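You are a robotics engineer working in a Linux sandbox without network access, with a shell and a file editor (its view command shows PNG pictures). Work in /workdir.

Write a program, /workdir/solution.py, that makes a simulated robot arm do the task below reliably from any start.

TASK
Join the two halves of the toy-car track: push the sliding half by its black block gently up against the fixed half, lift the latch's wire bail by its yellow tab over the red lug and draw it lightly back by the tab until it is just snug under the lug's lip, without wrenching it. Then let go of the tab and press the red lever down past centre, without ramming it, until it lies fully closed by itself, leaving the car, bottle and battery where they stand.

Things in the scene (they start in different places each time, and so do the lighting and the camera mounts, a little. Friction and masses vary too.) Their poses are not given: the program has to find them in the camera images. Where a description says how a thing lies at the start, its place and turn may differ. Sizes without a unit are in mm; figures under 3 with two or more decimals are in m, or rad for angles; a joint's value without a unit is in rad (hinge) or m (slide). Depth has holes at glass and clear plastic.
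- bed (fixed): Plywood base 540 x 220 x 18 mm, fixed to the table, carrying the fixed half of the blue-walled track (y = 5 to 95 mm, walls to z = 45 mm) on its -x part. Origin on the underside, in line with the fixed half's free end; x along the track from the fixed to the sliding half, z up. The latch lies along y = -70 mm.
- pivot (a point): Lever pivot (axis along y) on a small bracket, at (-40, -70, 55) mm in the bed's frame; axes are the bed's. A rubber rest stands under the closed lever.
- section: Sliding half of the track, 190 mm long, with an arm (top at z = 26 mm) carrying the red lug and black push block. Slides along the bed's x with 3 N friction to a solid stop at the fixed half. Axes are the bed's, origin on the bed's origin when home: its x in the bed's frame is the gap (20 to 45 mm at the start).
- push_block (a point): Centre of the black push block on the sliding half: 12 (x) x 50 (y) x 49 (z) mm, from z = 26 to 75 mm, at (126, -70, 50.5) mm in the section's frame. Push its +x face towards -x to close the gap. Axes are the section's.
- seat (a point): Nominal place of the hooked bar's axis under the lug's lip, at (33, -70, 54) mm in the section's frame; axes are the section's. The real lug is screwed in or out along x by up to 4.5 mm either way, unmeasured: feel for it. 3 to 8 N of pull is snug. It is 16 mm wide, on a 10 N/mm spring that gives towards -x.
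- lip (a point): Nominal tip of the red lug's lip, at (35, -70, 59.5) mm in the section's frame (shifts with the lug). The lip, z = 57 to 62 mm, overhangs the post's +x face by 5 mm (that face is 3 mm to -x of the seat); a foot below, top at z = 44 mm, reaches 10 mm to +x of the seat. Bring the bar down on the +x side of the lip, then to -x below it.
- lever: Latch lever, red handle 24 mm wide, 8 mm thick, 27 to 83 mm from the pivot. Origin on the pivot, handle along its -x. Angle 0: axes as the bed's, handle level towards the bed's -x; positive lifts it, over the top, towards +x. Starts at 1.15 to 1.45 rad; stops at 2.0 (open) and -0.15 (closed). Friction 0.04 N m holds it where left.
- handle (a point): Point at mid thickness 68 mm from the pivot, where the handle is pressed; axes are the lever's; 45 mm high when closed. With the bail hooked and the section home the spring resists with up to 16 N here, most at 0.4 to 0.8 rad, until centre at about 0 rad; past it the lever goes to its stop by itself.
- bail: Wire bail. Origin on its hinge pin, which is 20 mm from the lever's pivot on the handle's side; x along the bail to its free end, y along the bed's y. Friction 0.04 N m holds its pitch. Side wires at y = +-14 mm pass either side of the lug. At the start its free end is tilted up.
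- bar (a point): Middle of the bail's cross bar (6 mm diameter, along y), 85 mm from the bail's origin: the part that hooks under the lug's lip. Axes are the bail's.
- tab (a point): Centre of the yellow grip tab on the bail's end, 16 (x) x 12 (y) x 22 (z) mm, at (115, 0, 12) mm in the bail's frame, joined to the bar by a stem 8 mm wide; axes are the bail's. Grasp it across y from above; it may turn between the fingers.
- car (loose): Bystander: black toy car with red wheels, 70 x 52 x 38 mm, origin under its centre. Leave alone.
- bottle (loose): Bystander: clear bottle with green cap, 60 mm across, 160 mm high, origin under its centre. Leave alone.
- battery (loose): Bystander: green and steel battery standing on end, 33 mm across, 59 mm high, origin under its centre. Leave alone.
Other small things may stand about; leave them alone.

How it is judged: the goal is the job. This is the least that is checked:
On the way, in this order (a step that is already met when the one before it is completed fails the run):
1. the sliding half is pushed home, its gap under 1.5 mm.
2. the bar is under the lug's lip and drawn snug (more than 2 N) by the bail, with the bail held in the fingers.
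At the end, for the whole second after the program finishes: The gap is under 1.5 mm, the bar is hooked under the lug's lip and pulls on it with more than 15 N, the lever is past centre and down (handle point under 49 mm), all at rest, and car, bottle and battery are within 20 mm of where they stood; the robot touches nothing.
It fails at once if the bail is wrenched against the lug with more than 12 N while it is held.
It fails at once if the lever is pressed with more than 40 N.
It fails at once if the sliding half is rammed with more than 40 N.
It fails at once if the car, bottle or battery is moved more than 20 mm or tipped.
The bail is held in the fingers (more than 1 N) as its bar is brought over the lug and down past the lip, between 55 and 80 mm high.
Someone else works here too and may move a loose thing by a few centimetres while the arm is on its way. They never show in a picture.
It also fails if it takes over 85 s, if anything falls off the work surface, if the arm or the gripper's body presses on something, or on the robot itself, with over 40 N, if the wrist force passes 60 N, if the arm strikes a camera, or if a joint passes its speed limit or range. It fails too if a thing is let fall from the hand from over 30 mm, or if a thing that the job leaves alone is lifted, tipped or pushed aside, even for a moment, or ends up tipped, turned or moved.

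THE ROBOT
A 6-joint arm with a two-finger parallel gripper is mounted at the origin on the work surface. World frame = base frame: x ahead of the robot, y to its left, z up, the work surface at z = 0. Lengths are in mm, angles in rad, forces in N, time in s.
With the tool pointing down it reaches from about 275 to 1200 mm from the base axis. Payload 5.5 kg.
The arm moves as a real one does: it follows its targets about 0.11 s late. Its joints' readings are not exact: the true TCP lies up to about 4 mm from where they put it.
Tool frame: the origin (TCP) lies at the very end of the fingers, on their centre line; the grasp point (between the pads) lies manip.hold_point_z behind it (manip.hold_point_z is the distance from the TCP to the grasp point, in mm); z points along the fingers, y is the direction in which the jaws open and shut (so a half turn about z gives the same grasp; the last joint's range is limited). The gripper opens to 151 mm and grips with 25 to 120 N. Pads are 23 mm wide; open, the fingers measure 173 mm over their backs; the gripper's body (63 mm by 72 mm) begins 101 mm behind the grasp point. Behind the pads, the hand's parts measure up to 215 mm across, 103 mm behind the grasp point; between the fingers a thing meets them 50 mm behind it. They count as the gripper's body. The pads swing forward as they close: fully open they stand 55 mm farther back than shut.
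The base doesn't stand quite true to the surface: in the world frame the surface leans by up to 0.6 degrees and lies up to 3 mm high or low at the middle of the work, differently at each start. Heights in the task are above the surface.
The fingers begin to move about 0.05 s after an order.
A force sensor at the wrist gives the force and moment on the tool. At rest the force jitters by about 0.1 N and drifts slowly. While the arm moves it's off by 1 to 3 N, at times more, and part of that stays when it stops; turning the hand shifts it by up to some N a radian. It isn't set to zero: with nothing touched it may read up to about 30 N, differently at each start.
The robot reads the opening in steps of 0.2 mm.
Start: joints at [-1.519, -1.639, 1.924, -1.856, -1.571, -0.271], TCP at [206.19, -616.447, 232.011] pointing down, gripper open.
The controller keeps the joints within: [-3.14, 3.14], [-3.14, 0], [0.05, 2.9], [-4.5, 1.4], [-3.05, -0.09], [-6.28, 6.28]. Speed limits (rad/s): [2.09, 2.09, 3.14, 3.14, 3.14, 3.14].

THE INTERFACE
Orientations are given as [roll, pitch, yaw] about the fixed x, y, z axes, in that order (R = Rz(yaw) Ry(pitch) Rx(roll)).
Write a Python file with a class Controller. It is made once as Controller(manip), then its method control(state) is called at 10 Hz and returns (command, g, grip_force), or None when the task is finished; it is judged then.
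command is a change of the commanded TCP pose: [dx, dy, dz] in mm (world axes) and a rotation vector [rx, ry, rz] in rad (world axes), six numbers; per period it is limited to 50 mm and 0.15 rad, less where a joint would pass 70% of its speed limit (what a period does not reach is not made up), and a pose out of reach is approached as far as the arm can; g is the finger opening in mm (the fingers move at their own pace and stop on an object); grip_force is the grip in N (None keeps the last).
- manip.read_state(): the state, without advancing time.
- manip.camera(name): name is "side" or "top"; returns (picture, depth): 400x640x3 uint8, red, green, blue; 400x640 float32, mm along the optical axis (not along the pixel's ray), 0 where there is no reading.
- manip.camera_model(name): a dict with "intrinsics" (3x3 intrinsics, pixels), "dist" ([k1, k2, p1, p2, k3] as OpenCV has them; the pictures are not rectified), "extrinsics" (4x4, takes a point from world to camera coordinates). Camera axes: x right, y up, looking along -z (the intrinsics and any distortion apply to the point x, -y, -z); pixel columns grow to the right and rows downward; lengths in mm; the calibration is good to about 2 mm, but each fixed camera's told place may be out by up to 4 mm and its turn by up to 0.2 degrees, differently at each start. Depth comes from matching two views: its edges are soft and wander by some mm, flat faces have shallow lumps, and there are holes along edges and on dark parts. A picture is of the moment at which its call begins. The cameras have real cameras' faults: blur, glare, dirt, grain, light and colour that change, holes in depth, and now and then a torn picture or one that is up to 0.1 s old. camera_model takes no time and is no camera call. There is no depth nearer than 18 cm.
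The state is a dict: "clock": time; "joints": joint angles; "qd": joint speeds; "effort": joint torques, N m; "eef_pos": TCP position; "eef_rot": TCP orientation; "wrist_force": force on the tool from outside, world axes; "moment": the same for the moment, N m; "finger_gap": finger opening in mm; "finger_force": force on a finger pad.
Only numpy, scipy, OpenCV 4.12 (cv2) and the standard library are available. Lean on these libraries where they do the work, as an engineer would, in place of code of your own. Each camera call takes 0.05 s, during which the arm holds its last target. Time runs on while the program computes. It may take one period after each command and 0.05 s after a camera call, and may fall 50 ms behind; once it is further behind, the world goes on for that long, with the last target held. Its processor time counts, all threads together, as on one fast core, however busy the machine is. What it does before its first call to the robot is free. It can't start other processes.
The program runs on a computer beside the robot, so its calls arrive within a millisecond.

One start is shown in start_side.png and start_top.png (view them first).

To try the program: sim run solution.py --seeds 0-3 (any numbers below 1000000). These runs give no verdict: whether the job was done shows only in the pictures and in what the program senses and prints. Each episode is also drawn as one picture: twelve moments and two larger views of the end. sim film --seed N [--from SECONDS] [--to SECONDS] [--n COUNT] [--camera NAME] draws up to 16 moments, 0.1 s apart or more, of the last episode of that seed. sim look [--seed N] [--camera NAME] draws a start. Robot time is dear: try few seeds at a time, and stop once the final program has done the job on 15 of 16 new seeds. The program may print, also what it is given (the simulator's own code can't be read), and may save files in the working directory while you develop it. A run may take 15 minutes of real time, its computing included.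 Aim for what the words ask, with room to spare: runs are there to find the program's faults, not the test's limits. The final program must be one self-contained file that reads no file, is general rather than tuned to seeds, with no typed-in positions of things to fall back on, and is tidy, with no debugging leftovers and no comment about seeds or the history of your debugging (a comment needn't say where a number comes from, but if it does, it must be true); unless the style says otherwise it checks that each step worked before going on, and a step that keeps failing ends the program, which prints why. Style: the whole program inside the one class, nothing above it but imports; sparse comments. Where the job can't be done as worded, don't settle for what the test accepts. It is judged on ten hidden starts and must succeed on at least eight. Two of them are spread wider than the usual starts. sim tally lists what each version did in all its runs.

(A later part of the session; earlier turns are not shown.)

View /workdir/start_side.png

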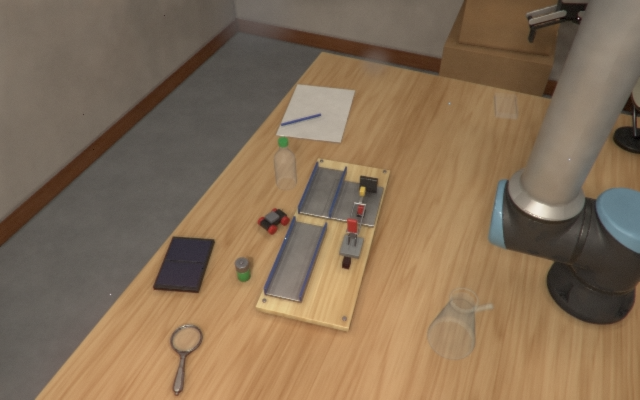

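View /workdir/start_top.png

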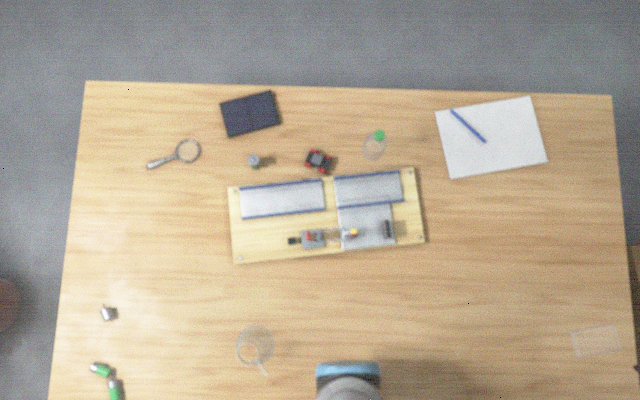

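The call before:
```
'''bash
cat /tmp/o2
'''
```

```text
 41.1 down    c   60.18  -70.02   41.88 | p   59.84  -70.06   42.04 | F  -4.84   2.87  -0.07 | My  0.94 g 0.0 10.5 27.1
 41.2 down    c   60.17  -70.00   41.74 | p   59.84  -70.04   42.02 | F  -4.96   2.94   0.13 | My  0.92 g 0.0 10.5 27.1
 41.3 down    c   60.16  -69.99   41.60 | p   59.84  -70.04   41.91 | F  -4.90   2.94  -0.16 | My  0.93 g 0.0 10.5 27.1
 41.4 down    c   60.15  -69.98   41.46 | p   59.81  -70.04   41.78 | F  -5.09   2.91  -0.15 | My  0.96 g 0.0 10.5 27.1
 41.5 down    c   60.13  -69.97   41.31 | p   59.81  -70.00   41.66 | F  -4.96   2.94   0.09 | My  0.98 g 0.0 10.5 27.1
 41.6 down    c   60.12  -69.96   41.17 | p   59.78  -70.00   41.49 | F  -4.90   2.75   0.06 | My  0.97 g 0.0 10.5 27.1
 41.7 down    c   60.11  -69.95   41.03 | p   59.76  -70.01   41.33 | F  -5.07   2.81  -0.11 | My  0.96 g 0.0 10.5 27.1
 41.8 down    c   60.09  -69.94   40.89 | p   59.74  -70.01   41.19 | F  -4.84   2.57  -0.18 | My  0.95 g 0.0 10.5 27.1
 41.9 down    c   60.08  -69.93   40.75 | p   59.71  -70.02   41.04 | F  -4.66   2.96  -0.14 | My  0.95 g 0.0 10.5 27.1
 42.0 down    c   60.07  -69.92   40.60 | p   59.73  -69.99   40.90 | F  -4.85   2.92  -0.23 | My  0.95 g 0.0 10.5 27.1
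 42.1 down    c   60.05  -69.91   40.46 | p   59.72  -70.00   40.74 | F  -4.84   2.68  -0.22 | My  0.94 g 0.0 10.5 27.1
 42.2 down    c   60.04  -69.90   40.32 | p   59.70  -69.99   40.62 | F  -4.94   2.93  -0.18 | My  0.93 g 0.0 10.5 27.1
 42.3 down    c   60.03  -69.89   40.18 | p   59.68  -69.99   40.47 | F  -4.55   2.71  -0.06 | My  0.93 g 0.0 10.5 27.1
 42.4 down    c   60.01  -69.88   40.03 | p   59.67  -69.97   40.32 | F  -4.60   2.57   0.27 | My  0.92 g 0.0 10.5 27.1
 42.5 down    c   60.00  -69.88   39.89 | p   59.66  -69.97   40.19 | F  -4.76   2.47   0.08 | My  0.91 g 0.0 10.5 27.1
 42.6 down    c   59.99  -69.87   39.75 | p   59.62  -69.99   40.03 | F  -4.54   2.59  -0.05 | My  0.90 g 0.0 10.5 27.1
 42.7 down    c   59.97  -69.86   39.61 | p   59.62  -69.98   39.89 | F  -4.63   2.70   0.07 | My  0.91 g 0.0 10.5 27.1
 42.8 down    c   59.96  -69.85   39.47 | p   59.60  -69.96   39.76 | F  -4.97   2.60   0.29 | My  0.90 g 0.0 10.5 27.1
 42.9 down    c   59.95  -69.85   39.32 | p   59.60  -69.97   39.60 | F  -4.92   2.26  -0.01 | My  0.89 g 0.0 10.5 27.1
 43.0 down    c   59.93  -69.85   39.18 | p   59.61  -69.95   39.46 | F  -4.88   2.21   0.15 | My  0.90 g 0.0 10.5 27.1
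 43.1 down    c   59.92  -69.84   39.04 | p   59.56  -69.95   39.31 | F  -5.07   2.34   0.20 | My  0.88 g 0.0 10.5 27.1
 43.2 down    c   59.91  -69.84   38.90 | p   59.51  -70.00   39.15 | F  -4.74   2.24   0.19 | My  0.88 g 0.0 10.5 27.1
 43.3 down    c   59.89  -69.84   38.75 | p   59.53  -69.95   39.05 | F  -4.70   2.19   0.09 | My  0.87 g 0.0 10.5 27.1
 43.4 down    c   59.88  -69.83   38.61 | p   59.53  -69.94   38.90 | F  -4.81   2.30   0.06 | My  0.86 g 0.0 10.5 27.1
 43.5 down    c   59.86  -69.83   38.47 | p   59.51  -69.99   38.71 | F  -4.83   2.31   0.07 | My  0.86 g 0.0 10.5 27.1
 43.6 down    c   59.85  -69.82   38.33 | p   59.50  -69.97   38.59 | F  -4.79   2.33   0.42 | My  0.85 g 0.0 10.5 27.1
 43.7 down    c   59.84  -69.82   38.18 | p   59.46  -69.99   38.43 | F  -4.76   1.99   0.30 | My  0.85 g 0.0 10.5 27.1
 43.8 down    c   59.82  -69.82   38.04 | p   59.49  -69.92   38.34 | F  -4.74   1.95   0.39 | My  0.83 g 0.0 10.5 27.1
 43.9 down    c   59.81  -69.82   37.90 | p   59.43  -69.97   38.16 | F  -4.66   2.12   0.26 | My  0.82 g 0.0 10.5 27.1
 44.0 down    c   59.79  -69.82   37.76 | p   59.44  -69.95   38.04 | F  -4.54   2.31   0.39 | My  0.81 g 0.0 10.5 27.1
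 44.1 down    c   59.78  -69.82   37.62 | p   59.43  -69.96   37.87 | F  -4.90   2.12   0.33 | My  0.82 g 0.0 10.5 27.1
 44.2 down    c   59.76  -69.81   37.47 | p   59.42  -69.99   37.70 | F  -4.56   2.25   0.41 | My  0.80 g 0.0 10.5 27.1
 44.3 down    c   59.75  -69.81   37.33 | p   59.39  -69.95   37.61 | F  -4.65   1.87   0.05 | My  0.80 g 0.0 10.5 27.1
 44.4 down    c   59.73  -69.81   37.19 | p   59.40  -69.96   37.45 | F  -4.97   1.92   0.07 | My  0.79 g 0.0 10.5 27.1
 44.5 down    c   59.72  -69.81   37.05 | p   59.36  -69.96   37.31 | F  -4.57   2.15   0.16 | My  0.79 g 0.0 10.5 27.1
 44.6 down    c   59.70  -69.82   36.90 | p   59.37  -69.94   37.20 | F  -4.30   1.32   2.03 | My  0.88 g 0.0 10.5 27.3
 44.7 down    c   59.70  -69.84   36.90 | p   59.33  -69.92   37.09 | F  -4.05   0.20   3.48 | My  0.97 g 0.0 10.5 27.6
 44.8 down    c   59.70  -69.86   36.90 | p   59.33  -69.88   37.03 | F  -4.19  -0.04   4.75 | My  1.06 g 0.0 10.5 27.7
 44.9 down    c   59.70  -69.89   36.90 | p   59.37  -69.84   37.04 | F  -4.15   0.07   5.12 | My  1.10 g 0.0 10.5 27.7
 45.0 down    c   59.70  -69.91   36.90 | p   59.36  -69.85   37.05 | F  -4.17   0.44   4.59 | My  1.07 g 0.0 10.5 27.7
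 45.1 down    c   59.74  -69.92   37.25 | p   59.35  -69.90   37.03 | F  -4.03   0.43   4.62 | My  1.07 g 0.0 10.5 27.7
 45.2 down    c   59.84  -69.93   38.18 | p   59.35  -69.91   37.09 | F  -3.78   1.11   3.54 | My  0.94 g 0.0 10.5 27.5
 45.3 down    c   59.96  -69.93   39.47 | p   59.45  -70.01   37.35 | F  -3.83   2.18  -0.15 | My  0.45 g 0.0 10.5 27.1
 45.4 down    c   60.08  -69.93   40.75 | p   59.69  -70.01   38.14 | F  -1.39   2.37  -0.36 | My -0.25 g 0.0 10.5 27.1
 45.5 down    c   60.17  -69.92   41.68 | p   59.97  -69.96   39.35 | F   0.71   2.24  -0.45 | My -0.89 g 0.0 10.5 27.2
 45.6 down    c   60.20  -69.93   42.02 | p   60.15  -69.97   40.53 | F   0.86   1.68  -0.23 | My -1.19 g 0.0 10.5 27.3
 45.7 up      c   60.21  -69.93   42.17 | p   60.24  -69.93   41.49 | F   1.70   1.54   0.14 | My -1.40 g 0.0 10.5 27.3
 45.8 up      c   60.22  -69.94   42.31 | p   60.32  -69.92   41.94 | F   2.09   1.62   0.24 | My -1.45 g 0.0 10.5 27.3
 45.9 up      c   60.23  -69.94   42.45 | p   60.33  -69.97   42.09 | F   1.84   1.91  -0.28 | My -1.41 g 0.0 10.5 27.3
 46.0 up      c   60.24  -69.94   42.59 | p   60.36  -69.98   42.24 | F   1.88   2.07  -0.17 | My -1.37 g 0.0 10.5 27.4
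 46.1 up      c   60.26  -69.94   42.73 | p   60.38  -69.93   42.45 | F   1.73   1.66   0.08 | My -1.38 g 0.0 10.5 27.4
 46.2 up      c   60.27  -69.94   42.88 | p   60.36  -69.99   42.53 | F   2.14   1.87   0.14 | My -1.39 g 0.0 10.5 27.4
 46.3 up      c   60.28  -69.95   43.02 | p   60.42  -69.98   42.67 | F   2.03   1.53  -0.24 | My -1.41 g 0.0 10.5 27.4
 46.4 up      c   60.29  -69.95   43.16 | p   60.44  -69.94   42.86 | F   1.99   1.79  -0.01 | My -1.43 g 0.0 10.5 27.4
 46.5 up      c   60.30  -69.95   43.30 | p   60.47  -69.92   42.99 | F   2.00   1.57  -0.10 | My -1.44 g 0.0 10.5 27.4
 46.6 up      c   60.32  -69.95   43.44 | p   60.48  -69.90   43.17 | F   2.40   2.01   0.09 | My -1.45 g 0.0 10.5 27.4
 46.7 up      c   60.33  -69.95   43.59 | p   60.48  -69.94   43.28 | F   2.63   1.74   0.02 | My -1.47 g 0.0 10.5 27.4
 46.8 up      c   60.34  -69.96   43.73 | p   60.49  -69.92   43.44 | F   2.13   1.91   0.07 | My -1.48 g 0.0 10.5 27.4
 46.9 up      c   60.35  -69.96   43.87 | p   60.52  -69.94   43.57 | F   2.28   1.90   0.06 | My -1.49 g 0.0 10.5 27.4
 47.0 up      c   60.36  -69.96   44.01 | p   60.52  -69.93   43.71 | F   2.38   1.96   0.07 | My -1.50 g 0.0 10.5 27.4
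 47.1 up      c   60.37  -69.96   44.15 | p   60.52  -69.94   43.86 | F   2.31   1.84   0.19 | My -1.51 g 0.0 10.5 27.4
 47.2 up      c   60.38  -69.96   44.29 | p   60.57  -69.90   44.04 | F   2.30   1.84  -0.05 | My -1.53 g 0.0 10.5 27.4
 47.3 up      c   60.40  -69.96   44.44 | p   60.58  -69.92   44.16 | F   2.53   1.82   0.20 | My -1.54 g 0.0 10.5 27.4
 47.4 up      c   60.41  -69.96   44.58 | p   60.59  -69.93   44.28 | F   2.47   1.97   0.25 | My -1.55 g 0.0 10.5 27.4
 47.5 up      c   60.42  -69.96   44.72 | p   60.60  -69.95   44.40 | F   2.64   1.87   0.06 | My -1.56 g 0.0 10.5 27.4
 47.6 up      c   60.43  -69.96   44.86 | p   60.61  -69.94   44.58 | F   2.61   2.15   0.02 | My -1.57 g 0.0 10.5 27.4
 47.7 up      c   60.44  -69.96   45.00 | p   60.66  -69.91   44.71 | F   2.82   1.75   0.37 | My -1.58 g 0.0 10.5 27.4
 47.8 up      c   60.45  -69.96   45.15 | p   60.63  -69.92   44.85 | F   2.62   1.86   0.15 | My -1.59 g 0.0 10.5 27.4
 47.9 up      c   60.46  -69.96   45.29 | p   60.68  -69.91   45.00 | F   2.77   2.06   0.37 | My -1.59 g 0.0 10.5 27.4
 48.0 up      c   60.47  -69.96   45.43 | p   60.66  -69.93   45.16 | F   2.96   2.05   0.39 | My -1.61 g 0.0 10.5 27.4
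 48.1 up      c   60.48  -69.96   45.57 | p   60.70  -69.90   45.27 | F   3.01   1.72   0.10 | My -1.62 g 0.0 10.5 27.4
 48.2 up      c   60.49  -69.97   45.71 | p   60.72  -69.90   45.45 | F   3.08   1.86   0.36 | My -1.63 g 0.0 10.5 27.4
 48.3 up      c   60.50  -69.96   45.85 | p   60.72  -69.89   45.58 | F   2.96   2.02   0.10 | My -1.64 g 0.0 10.5 27.4
 48.4 up      c   60.51  -69.96   45.99 | p   60.72  -69.93   45.71 | F   2.98   1.93   0.26 | My -1.64 g 0.0 10.5 27.4
 48.5 up      c   60.52  -69.97   46.14 | p   60.73  -69.91   45.85 | F   3.14   1.80   0.38 | My -1.64 g 0.0 10.5 27.4
 48.6 up      c   60.53  -69.97   46.28 | p   60.77  -69.89   46.01 | F   3.16   2.05   0.18 | My -1.64 g 0.0 10.5 27.4
 48.7 up      c   60.54  -69.97   46.42 | p   60.77  -69.91   46.16 | F   3.02   2.01   0.27 | My -1.65 g 0.0 10.5 27.4
 48.8 up      c   60.56  -69.97   46.56 | p   60.77  -69.92   46.25 | F   2.88   1.95   0.64 | My -1.65 g 0.0 10.5 27.4
 48.9 up      c   60.57  -69.97   46.70 | p   60.81  -69.90   46.43 | F   3.11   1.99   0.18 | My -1.66 g 0.0 10.5 27.4
 49.0 up      c   60.58  -69.96   46.84 | p   60.82  -69.89   46.57 | F   3.12   2.11   0.54 | My -1.65 g 0.0 10.5 27.4
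 49.1 up      c   60.59  -69.97   46.98 | p   60.83  -69.88   46.74 | F   3.03   1.43   0.40 | My -1.67 g 0.0 10.5 27.4
 49.2 up      c   60.60  -69.97   47.13 | p   60.83  -69.90   46.84 | F   3.07   1.98   0.50 | My -1.67 g 0.0 10.5 27.4
 49.3 up      c   60.60  -69.97   47.27 | p   60.84  -69.95   46.96 | F   3.12   1.76   0.54 | My -1.68 g 0.0 10.5 27.4
 49.4 up      c   60.61  -69.97   47.41 | p   60.87  -69.87   47.15 | F   3.33   2.01   0.55 | My -1.67 g 0.0 10.5 27.4
 49.5 up      c   60.62  -69.96   47.55 | p   60.86  -69.94   47.24 | F   3.17   2.62  -1.42 | My -1.78 g 0.0 10.5 27.2
 49.6 up      c   60.62  -69.95   47.55 | p   60.86  -69.99   47.32 | F   3.14   3.37  -3.41 | My -1.85 g 0.0 10.5 26.9
 49.7 up      c   60.62  -69.92   47.55 | p   60.89  -69.98   47.40 | F   2.74   4.20  -4.58 | My -1.85 g 0.0 10.5 26.7
 49.8 up      c   60.62  -69.89   47.55 | p   60.85  -69.99   47.40 | F   2.84   4.15  -4.59 | My -1.85 g 0.0 10.5 26.7
 49.9 up      c   60.62  -69.87   47.55 | p   60.82  -69.97   47.42 | F   2.49   4.02  -4.37 | My -1.69 g 0.0 10.5 26.8
 50.0 snug    c   60.61  -69.85   47.41 | p   60.82  -69.95   47.42 | F   2.49   3.82  -4.04 | My -1.64 g 0.0 10.5 26.8
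 50.1 snug    c   60.59  -69.83   47.02 | p   60.91  -69.92   47.38 | F   2.86   3.48  -3.47 | My -1.77 g 0.0 10.5 26.8
 50.2 snug    c   60.55  -69.83   46.49 | p   60.86  -69.91   47.25 | F   3.00   2.15  -1.25 | My -1.69 g 0.0 10.5 27.2
 50.3 snug    c   60.51  -69.83   45.96 | p   60.78  -69.83   47.00 | F   2.41   1.51   0.66 | My -1.40 g 0.0 10.5 27.4
 50.4 snug    c   60.48  -69.83   45.57 | p   60.67  -69.85   46.51 | F   1.52   1.71   0.44 | My -1.11 g 0.0 10.5 27.4
 50.5 snug    c   60.47  -69.84   45.43 | p   60.60  -69.85   46.02 | F   0.87   1.55   0.16 | My -0.79 g 0.0 10.5 27.4
 50.6 snug    c   60.45  -69.84   45.43 | p   60.51  -69.85   45.65 | F  -0.04   1.66   0.15 | My -0.56 g 0.0 10.5 27.4
 50.7 snug    c   60.39  -69.84   45.45 | p   60.45  -69.88   45.46 | F  -0.26   1.95   0.49 | My -0.50 g 0.0 10.5 27.4
 50.8 snug    c   60.30  -69.85   45.49 | p   60.43  -69.87   45.44 | F   0.26   1.73   0.32 | My -0.60 g 0.0 10.5 27.3
 50.9 snug    c   60.17  -69.85   45.53 | p   60.41  -69.88   45.44 | F   1.14   1.70   0.16 | My -0.94 g 0.0 10.5 27.3
 51.0 snug    c   60.01  -69.85   45.58 | p   60.43  -69.87   45.45 | F   2.19   1.75   0.02 | My -1.31 g 0.0 10.5 27.3
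 51.1 snug    c   59.84  -69.86   45.65 | p   60.37  -69.85   45.52 | F   3.55   1.00   0.34 | My -1.81 g 0.0 10.5 27.5
 51.2 snug    c   59.65  -69.88   45.71 | p   60.36  -69.85   45.56 | F   4.32   1.00   0.84 | My -2.04 g 0.0 10.5 27.5
 51.3 snug    c   59.46  -69.88   45.79 | p   60.19  -69.85   45.63 | F   4.15   1.36   0.49 | My -2.04 g 0.0 10.5 27.5
 51.4 snug    c   59.27  -69.89   45.86 | p   59.99  -69.85   45.71 | F   4.28   1.51   0.46 | My -2.03 g 0.0 10.5 27.5
 51.5 snug    c   59.10  -69.90   45.94 | p   59.84  -69.83   45.79 | F   4.76   1.28   0.66 | My -2.24 g 0.0 10.5 27.5
 51.6 snug    c   58.94  -69.90   46.00 | p   59.72  -69.86   45.83 | F   5.78   1.56   1.14 | My -2.54 g 0.0 10.5 27.6
 51.7 snug    c   58.82  -69.91   46.06 | p   59.62  -69.84   45.92 | F   6.58   1.37   0.68 | My -2.81 g 0.0 10.5 27.6
 51.8 snug    c   58.72  -69.92   46.10 | p   59.51  -69.83   45.99 | F   7.44   0.98   0.58 | My -3.04 g 0.0 10.5 27.6
 51.9 snug    c   58.67  -69.93   46.13 | p   59.41  -69.83   46.08 | F   8.08   0.93   0.64 | My -3.23 g 0.0 10.5 27.7
 52.0 snug    c   58.65  -69.94   46.14 | p   59.35  -69.86   46.10 | F   8.40   1.17   0.52 | My -3.37 g 0.0 10.5 27.6
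 52.1 snug    c   58.65  -69.95   46.14 | p   59.33  -69.83   46.16 | F   8.56   1.05   1.05 | My -3.46 g 0.0 10.5 27.7
 52.2 snug    c   58.65  -69.97   46.14 | p   59.31  -69.83   46.17 | F   8.89   0.90   0.92 | My -3.48 g 0.0 10.5 27.7
 52.3 snug    c   58.65  -69.98   46.14 | p   59.27  -69.82   46.19 | F   8.64   1.13   0.73 | My -3.40 g 0.0 10.5 27.7
 52.4 snug    c   58.65  -69.98   46.14 | p   59.27  -69.86   46.19 | F   8.17   1.72   0.74 | My -3.28 g 0.0 10.5 27.7
 52.5 snug    c   58.65  -69.98   46.14 | p   59.29  -69.85   46.18 | F   7.97   1.54   0.58 | My -3.28 g 0.0 10.5 27.7
 52.6 snug    c   58.65  -69.99   46.14 | p   59.26  -69.82   46.21 | F   8.45   1.52   0.65 | My -3.28 g 0.0 10.5 27.7
 52.7 snug    c   58.65  -69.99   46.14 | p   59.26  -69.82   46.20 | F   8.25   1.60   0.67 | My -3.28 g 0.0 10.5 27.7
 52.8 snug    c   58.65  -70.00   46.14 | p   59.26  -69.84   46.19 | F   8.13   1.45   0.66 | My -3.28 g 0.0 10.5 27.7
 52.9 rel     c   58.65  -70.00   46.14 | p   59.29  -69.84   46.19 | F   8.38   1.59   0.50 | My -3.29 g 30.0 10.5 27.7
 53.0 rel     c   58.65  -70.00   46.14 | p   58.92  -69.88   46.19 | F   0.37   1.89   0.18 | My -0.47 g 30.0 16.7 0.0
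 53.1 rel     c   58.65  -70.00   46.14 | p   58.69  -69.94   46.18 | F   0.27   1.87   0.59 | My -0.52 g 30.0 29.6 0.0
 53.2 rel     c   58.65  -70.00   46.14 | p   58.66  -69.99   46.13 | F   0.41   1.93   0.50 | My -0.52 g 30.0 30.1 0.0
 53.3 rel     c   58.65  -70.00   46.14 | p   58.71  -69.97   46.15 | F   0.41   1.86   0.45 | My -0.52 g 30.0 30.1 0.0
 53.4 rel     c   58.91  -70.00   47.50 | p   58.66  -69.96   46.18 | F   0.27   1.94   0.23 | My -0.52 g 30.0 30.1 0.0
 53.5 rel     c   59.68  -70.00   51.42 | p   58.75  -70.03   46.36 | F   0.46   1.93   0.08 | My -0.53 g 30.0 30.1 0.0
 53.6 rel     c   60.86  -70.00   57.42 | p   59.02  -70.10   47.81 | F   0.10   1.77  -0.12 | My -0.52 g 30.0 30.1 0.0
 53.7 rel     c   62.31  -70.00   64.79 | p   59.71  -70.09   51.49 | F   0.15   1.73   0.43 | My -0.52 g 30.0 30.1 0.0
 53.8 rel     c   63.85  -70.00   72.63 | p   60.82  -70.10   57.19 | F   0.38   2.00   0.19 | My -0.52 g 30.0 30.1 0.0
 53.9 rel     c   65.29  -70.00   79.99 | p   62.22  -70.04   64.29 | F   0.15   2.11   0.04 | My -0.52 g 30.0 30.1 0.0
 54.0 rel     c   66.47  -70.00   86.00 | p   63.72  -69.98   71.90 | F   0.18   1.52   1.15 | My -0.52 g 30.0 30.1 0.0
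 54.1 rel     c   67.24  -70.00   89.92 | p   65.11  -69.93   79.18 | F   1.04   2.19   0.72 | My -0.52 g 30.0 30.1 0.0
 54.2 rel     c   67.51  -70.00   91.28 | p   66.34  -69.88   85.18 | F   0.21   1.73   1.32 | My -0.51 g 30.0 30.1 0.0
 56.7 press   c  -61.49  -70.00  123.58 | p  -56.11  -69.97  117.31 | F   0.55   2.00   0.11 | My  0.14 g 0.0 0.0 0.0
 56.8 press   c  -63.19  -70.00  122.74 | p  -56.95  -70.17  118.22 | F   1.69   2.16  -1.11 | My -0.01 g 0.0 0.0 0.0
 56.9 press   c  -64.88  -70.00  121.85 | p  -60.58  -69.90  122.10 | F  -0.14   1.77   1.10 | My  0.21 g 0.0 -0.0 0.0
 57.0 press   c  -66.54  -70.00  120.92 | p  -62.93  -69.80  122.74 | F   0.03   1.36   0.12 | My  0.15 g 0.0 -0.0 0.0
 57.1 press   c  -68.17  -70.00  119.95 | p  -64.69  -69.94  121.94 | F   0.25   1.89   0.18 | My  0.13 g 0.0 -0.0 0.0
 57.2 press   c  -69.78  -70.00  118.93 | p  -66.37  -69.98  121.01 | F   0.47   1.70  -0.05 | My  0.14 g 0.0 0.0 0.0
 57.3 press   c  -71.37  -70.00  117.88 | p  -68.00  -69.96  120.04 | F   0.88   2.03   0.16 | My  0.13 g 0.0 0.0 0.0
 57.4 press   c  -72.93  -70.00  116.79 | p  -69.64  -70.02  118.98 | F   0.30   2.19   0.28 | My  0.13 g 0.0 -0.0 0.0
 57.5 press   c  -74.46  -70.00  115.66 | p  -71.21  -69.96  117.99 | F   0.74   2.14   0.38 | My  0.14 g 0.0 0.0 0.0
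 57.6 press   c  -75.96  -70.00  114.49 | p  -72.79  -69.97  116.89 | F   0.32   1.91   0.20 | My  0.14 g 0.0 0.0 0.0
 57.7 press   c  -77.43  -70.00  113.29 | p  -74.28  -69.95  115.82 | F   0.63   1.51   0.44 | My  0.08 g 0.0 0.0 0.2
 57.8 press   c  -78.87  -70.00  112.05 | p  -75.74  -69.93  114.64 | F   1.95   1.52   1.50 | My -0.39 g 0.0 0.0 1.0
 57.9 press   c  -80.28  -70.00  110.77 | p  -77.22  -69.91  113.47 | F   1.77   1.47   1.74 | My -0.45 g 0.0 0.0 1.2
 58.0 press   c  -81.66  -70.00  109.46 | p  -78.62  -69.93  112.22 | F   1.95   1.56   2.54 | My -0.49 g 0.0 0.0 1.3
 58.1 press   c  -83.01  -70.00  108.11 | p  -80.03  -69.85  111.01 | F   2.30   0.99   2.87 | My -0.53 g 0.0 0.0 1.5
 58.2 press   c  -84.32  -70.00  106.73 | p  -81.43  -69.86  109.72 | F   2.38   1.09   2.97 | My -0.56 g 0.0 0.0 1.6
 58.3 press   c  -85.59  -70.00  105.32 | p  -82.77  -69.86  108.35 | F   1.83   1.09   3.49 | My -0.56 g 0.0 0.0 1.7
 58.4 press   c  -86.83  -70.00  103.88 | p  -84.09  -69.86  106.99 | F   2.11   1.32   3.49 | My -0.55 g 0.0 0.0 1.8
 58.5 press   c  -88.04  -70.00  102.41 | p  -85.37  -69.84  105.63 | F   2.13   0.75   3.71 | My -0.54 g 0.0 0.0 1.9
 58.6 press   c  -89.20  -70.00  100.90 | p  -86.61  -69.82  104.21 | F   2.07   0.87   3.49 | My -0.52 g 0.0 0.0 2.0
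 58.7 press   c  -90.33  -70.00   99.37 | p  -87.84  -69.82  102.73 | F   2.11   0.65   3.97 | My -0.48 g 0.0 0.0 2.0
 58.8 press   c  -91.42  -70.00   97.81 | p  -89.01  -69.78  101.25 | F   1.45   0.80   3.81 | My -0.44 g 0.0 0.0 2.0
 58.9 press   c  -92.47  -70.00   96.23 | p  -90.15  -69.77   99.74 | F   1.58   0.71   4.18 | My -0.41 g 0.0 0.0 2.1
 59.0 press   c  -93.48  -70.00   94.61 | p  -91.25  -69.79   98.17 | F   1.69   0.77   4.55 | My -0.37 g 0.0 0.0 2.1
 59.1 press   c  -94.45  -70.00   92.98 | p  -92.34  -69.77   96.62 | F   1.79   1.07   4.14 | My -0.31 g 0.0 0.0 2.1
 59.2 press   c  -95.38  -70.00   91.32 | p  -93.36  -69.78   95.02 | F   1.22   0.77   4.40 | My -0.25 g 0.0 0.0 2.1
 59.3 press   c  -96.27  -70.00   89.63 | p  -94.35  -69.78   93.34 | F   1.25   0.43   4.21 | My -0.18 g 0.0 0.0 2.1
 59.4 press   c  -97.11  -70.00   87.93 | p  -95.29  -69.75   91.72 | F   1.23   0.97   4.42 | My -0.11 g 0.0 0.0 2.0
 59.5 press   c  -97.91  -70.00   86.20 | p  -96.21  -69.79   90.01 | F   1.29   0.61   4.45 | My -0.04 g 0.0 0.0 2.0
 59.6 press   c  -98.67  -70.00   84.46 | p  -97.06  -69.75   88.34 | F   0.76   0.94   4.26 | My  0.03 g 0.0 0.0 1.9
 59.7 press   c  -99.39  -70.00   82.69 | p  -97.90  -69.78   86.64 | F   0.37   1.19   4.28 | My  0.11 g 0.0 0.0 1.9
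 59.8 press   c -100.06  -70.00   80.91 | p  -98.67  -69.78   84.84 | F   0.29   0.78   4.26 | My  0.18 g 0.0 0.0 1.8
 59.9 press   c -100.68  -70.00   79.12 | p  -99.41  -69.79   83.09 | F   0.43   1.05   3.90 | My  0.25 g 0.0 0.0 1.7
 60.0 press   c -101.26  -70.00   77.30 | p -100.10  -69.78   81.35 | F  -0.20   1.18   3.46 | My  0.33 g 0.0 0.0 1.7
 60.1 press   c -101.80  -70.00   75.48 | p -100.75  -69.77   79.54 | F  -0.27   1.38   3.46 | My  0.42 g 0.0 0.0 1.6
 60.2 press   c -102.29  -70.00   73.64 | p -101.31  -69.79   77.69 | F  -0.92   1.18   3.48 | My  0.49 g 0.0 0.0 1.5
 60.3 press   c -102.73  -70.00   71.79 | p -101.89  -69.79   75.88 | F  -1.00   1.65   3.30 | My  0.57 g 0.0 0.0 1.4
 60.4 press   c -103.13  -70.00   69.93 | p -102.38  -69.78   74.04 | F  -0.89   1.23   3.06 | My  0.64 g 0.0 0.0 1.3
 60.5 press   c -103.48  -70.00   68.06 | p -102.86  -69.78   72.19 | F  -1.00   1.31   3.13 | My  0.71 g 0.0 0.0 1.2
 60.6 press   c -103.78  -70.00   66.18 | p -103.24  -69.80   70.30 | F  -1.06   1.62   2.59 | My  0.78 g 0.0 0.0 1.1
 60.7 press   c -103.89  -70.00   65.43 | p -103.63  -69.81   68.43 | F  -1.43   1.56   2.10 | My  0.86 g 0.0 0.0 0.9
 60.8 press   c -103.99  -70.00   64.67 | p -103.90  -69.87   66.70 | F  -1.23   2.33   1.97 | My  0.75 g 0.0 0.0 0.8
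 60.9 press   c -104.08  -70.00   63.92 | p -104.06  -69.81   65.72 | F  -1.11   2.43   2.09 | My  0.75 g 0.0 0.0 0.7
 61.0 press   c -104.17  -70.00   63.16 | p -104.15  -69.81   64.94 | F  -0.83   2.05   1.77 | My  0.68 g 0.0 0.0 0.7
 61.1 press   c -104.24  -70.00   62.40 | p -104.23  -69.83   64.17 | F  -0.94   2.05   1.73 | My  0.66 g 0.0 0.0 0.6
 61.2 press   c -104.31  -70.00   61.65 | p -104.28  -69.86   63.37 | F  -0.88   2.23   1.14 | My  0.63 g 0.0 -0.0 0.6
 61.3 press   c -104.38  -70.00   60.89 | p -104.35  -69.86   62.64 | F  -0.97   2.08   1.26 | My  0.56 g 0.0 -0.0 0.5
 61.4 press   c -104.43  -70.00   60.13 | p -104.41  -69.85   61.85 | F  -0.46   2.16   1.19 | My  0.52 g 0.0 -0.0 0.5
 61.5 press   c -104.48  -70.00   59.37 | p -104.47  -69.83   61.11 | F  -0.41   1.84   0.95 | My  0.46 g 0.0 -0.0 0.4
 61.6 press   c -104.52  -70.00   58.61 | p -104.48  -69.85   60.33 | F  -0.39   2.05   0.71 | My  0.43 g 0.0 -0.0 0.4
 61.7 press   c -104.55  -70.00   57.85 | p -104.49  -69.88   59.54 | F  -0.29   2.29   0.47 | My  0.39 g 0.0 -0.0 0.3
 61.8 press   c -104.58  -70.00   57.09 | p -104.55  -69.87   58.75 | F  -0.14   2.27   0.96 | My  0.35 g 0.0 -0.0 0.4
 61.9 press   c -104.59  -70.00   56.33 | p -104.62  -69.93   58.01 | F  -0.46   2.12   0.75 | My  0.37 g 0.0 -0.0 0.3
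 62.0 press   c -104.60  -70.00   55.57 | p -104.59  -69.87   57.24 | F  -0.23   2.03   0.44 | My  0.26 g 0.0 -0.0 0.2
 62.1 press   c -104.60  -70.00   54.81 | p -104.57  -69.95   56.42 | F  -0.08   2.09   0.22 | My  0.16 g 0.0 -0.0 0.0
 62.2 press   c -104.60  -70.00   54.04 | p -104.58  -69.95   55.65 | F   0.13   1.77   0.19 | My  0.14 g 0.0 -0.0 0.0
 62.3 press   c -104.59  -70.00   53.28 | p -104.57  -69.96   54.89 | F   0.31   1.65   0.42 | My  0.13 g 0.0 -0.0 0.0
 62.4 press   c -104.56  -70.00   52.52 | p -104.58  -69.99   54.13 | F   0.08   1.99   0.48 | My  0.13 g 0.0 0.0 0.0
 62.5 press   c -104.54  -70.00   51.76 | p -104.55  -70.01   53.33 | F   0.30   1.78   0.25 | My  0.14 g 0.0 -0.0 0.0
 62.6 press   c -104.50  -70.00   51.00 | p -104.55  -69.96   52.63 | F   0.32   1.94   0.35 | My  0.14 g 0.0 0.0 0.0
 62.7 press   c -104.46  -70.00   50.24 | p -104.50  -69.97   51.85 | F   0.47   2.00   0.10 | My  0.13 g 0.0 0.0 0.0
 62.8 press   c -104.40  -70.00   49.48 | p -104.46  -69.97   51.06 | F   0.34   1.96   0.02 | My  0.15 g 0.0 -0.0 0.0
 62.9 press   c -104.40  -70.00   49.48 | p -104.44  -69.83   50.46 | F   0.84  -0.46   7.55 | My -0.28 g 0.0 0.0 3.6
 63.0 press   c -104.40  -70.00   49.48 | p -104.46  -69.63   50.21 | F   2.66  -5.05  16.88 | My -0.92 g 0.0 0.0 8.0
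 63.1 press   c -104.40  -70.00   49.48 | p -104.48  -69.59   50.20 | F   2.94  -5.53  17.54 | My -1.04 g 0.0 0.0 8.4
 63.2 press   c -104.40  -70.00   49.48 | p -104.49  -69.59   50.22 | F   2.92  -5.73  17.59 | My -1.06 g 0.0 0.0 8.4
```

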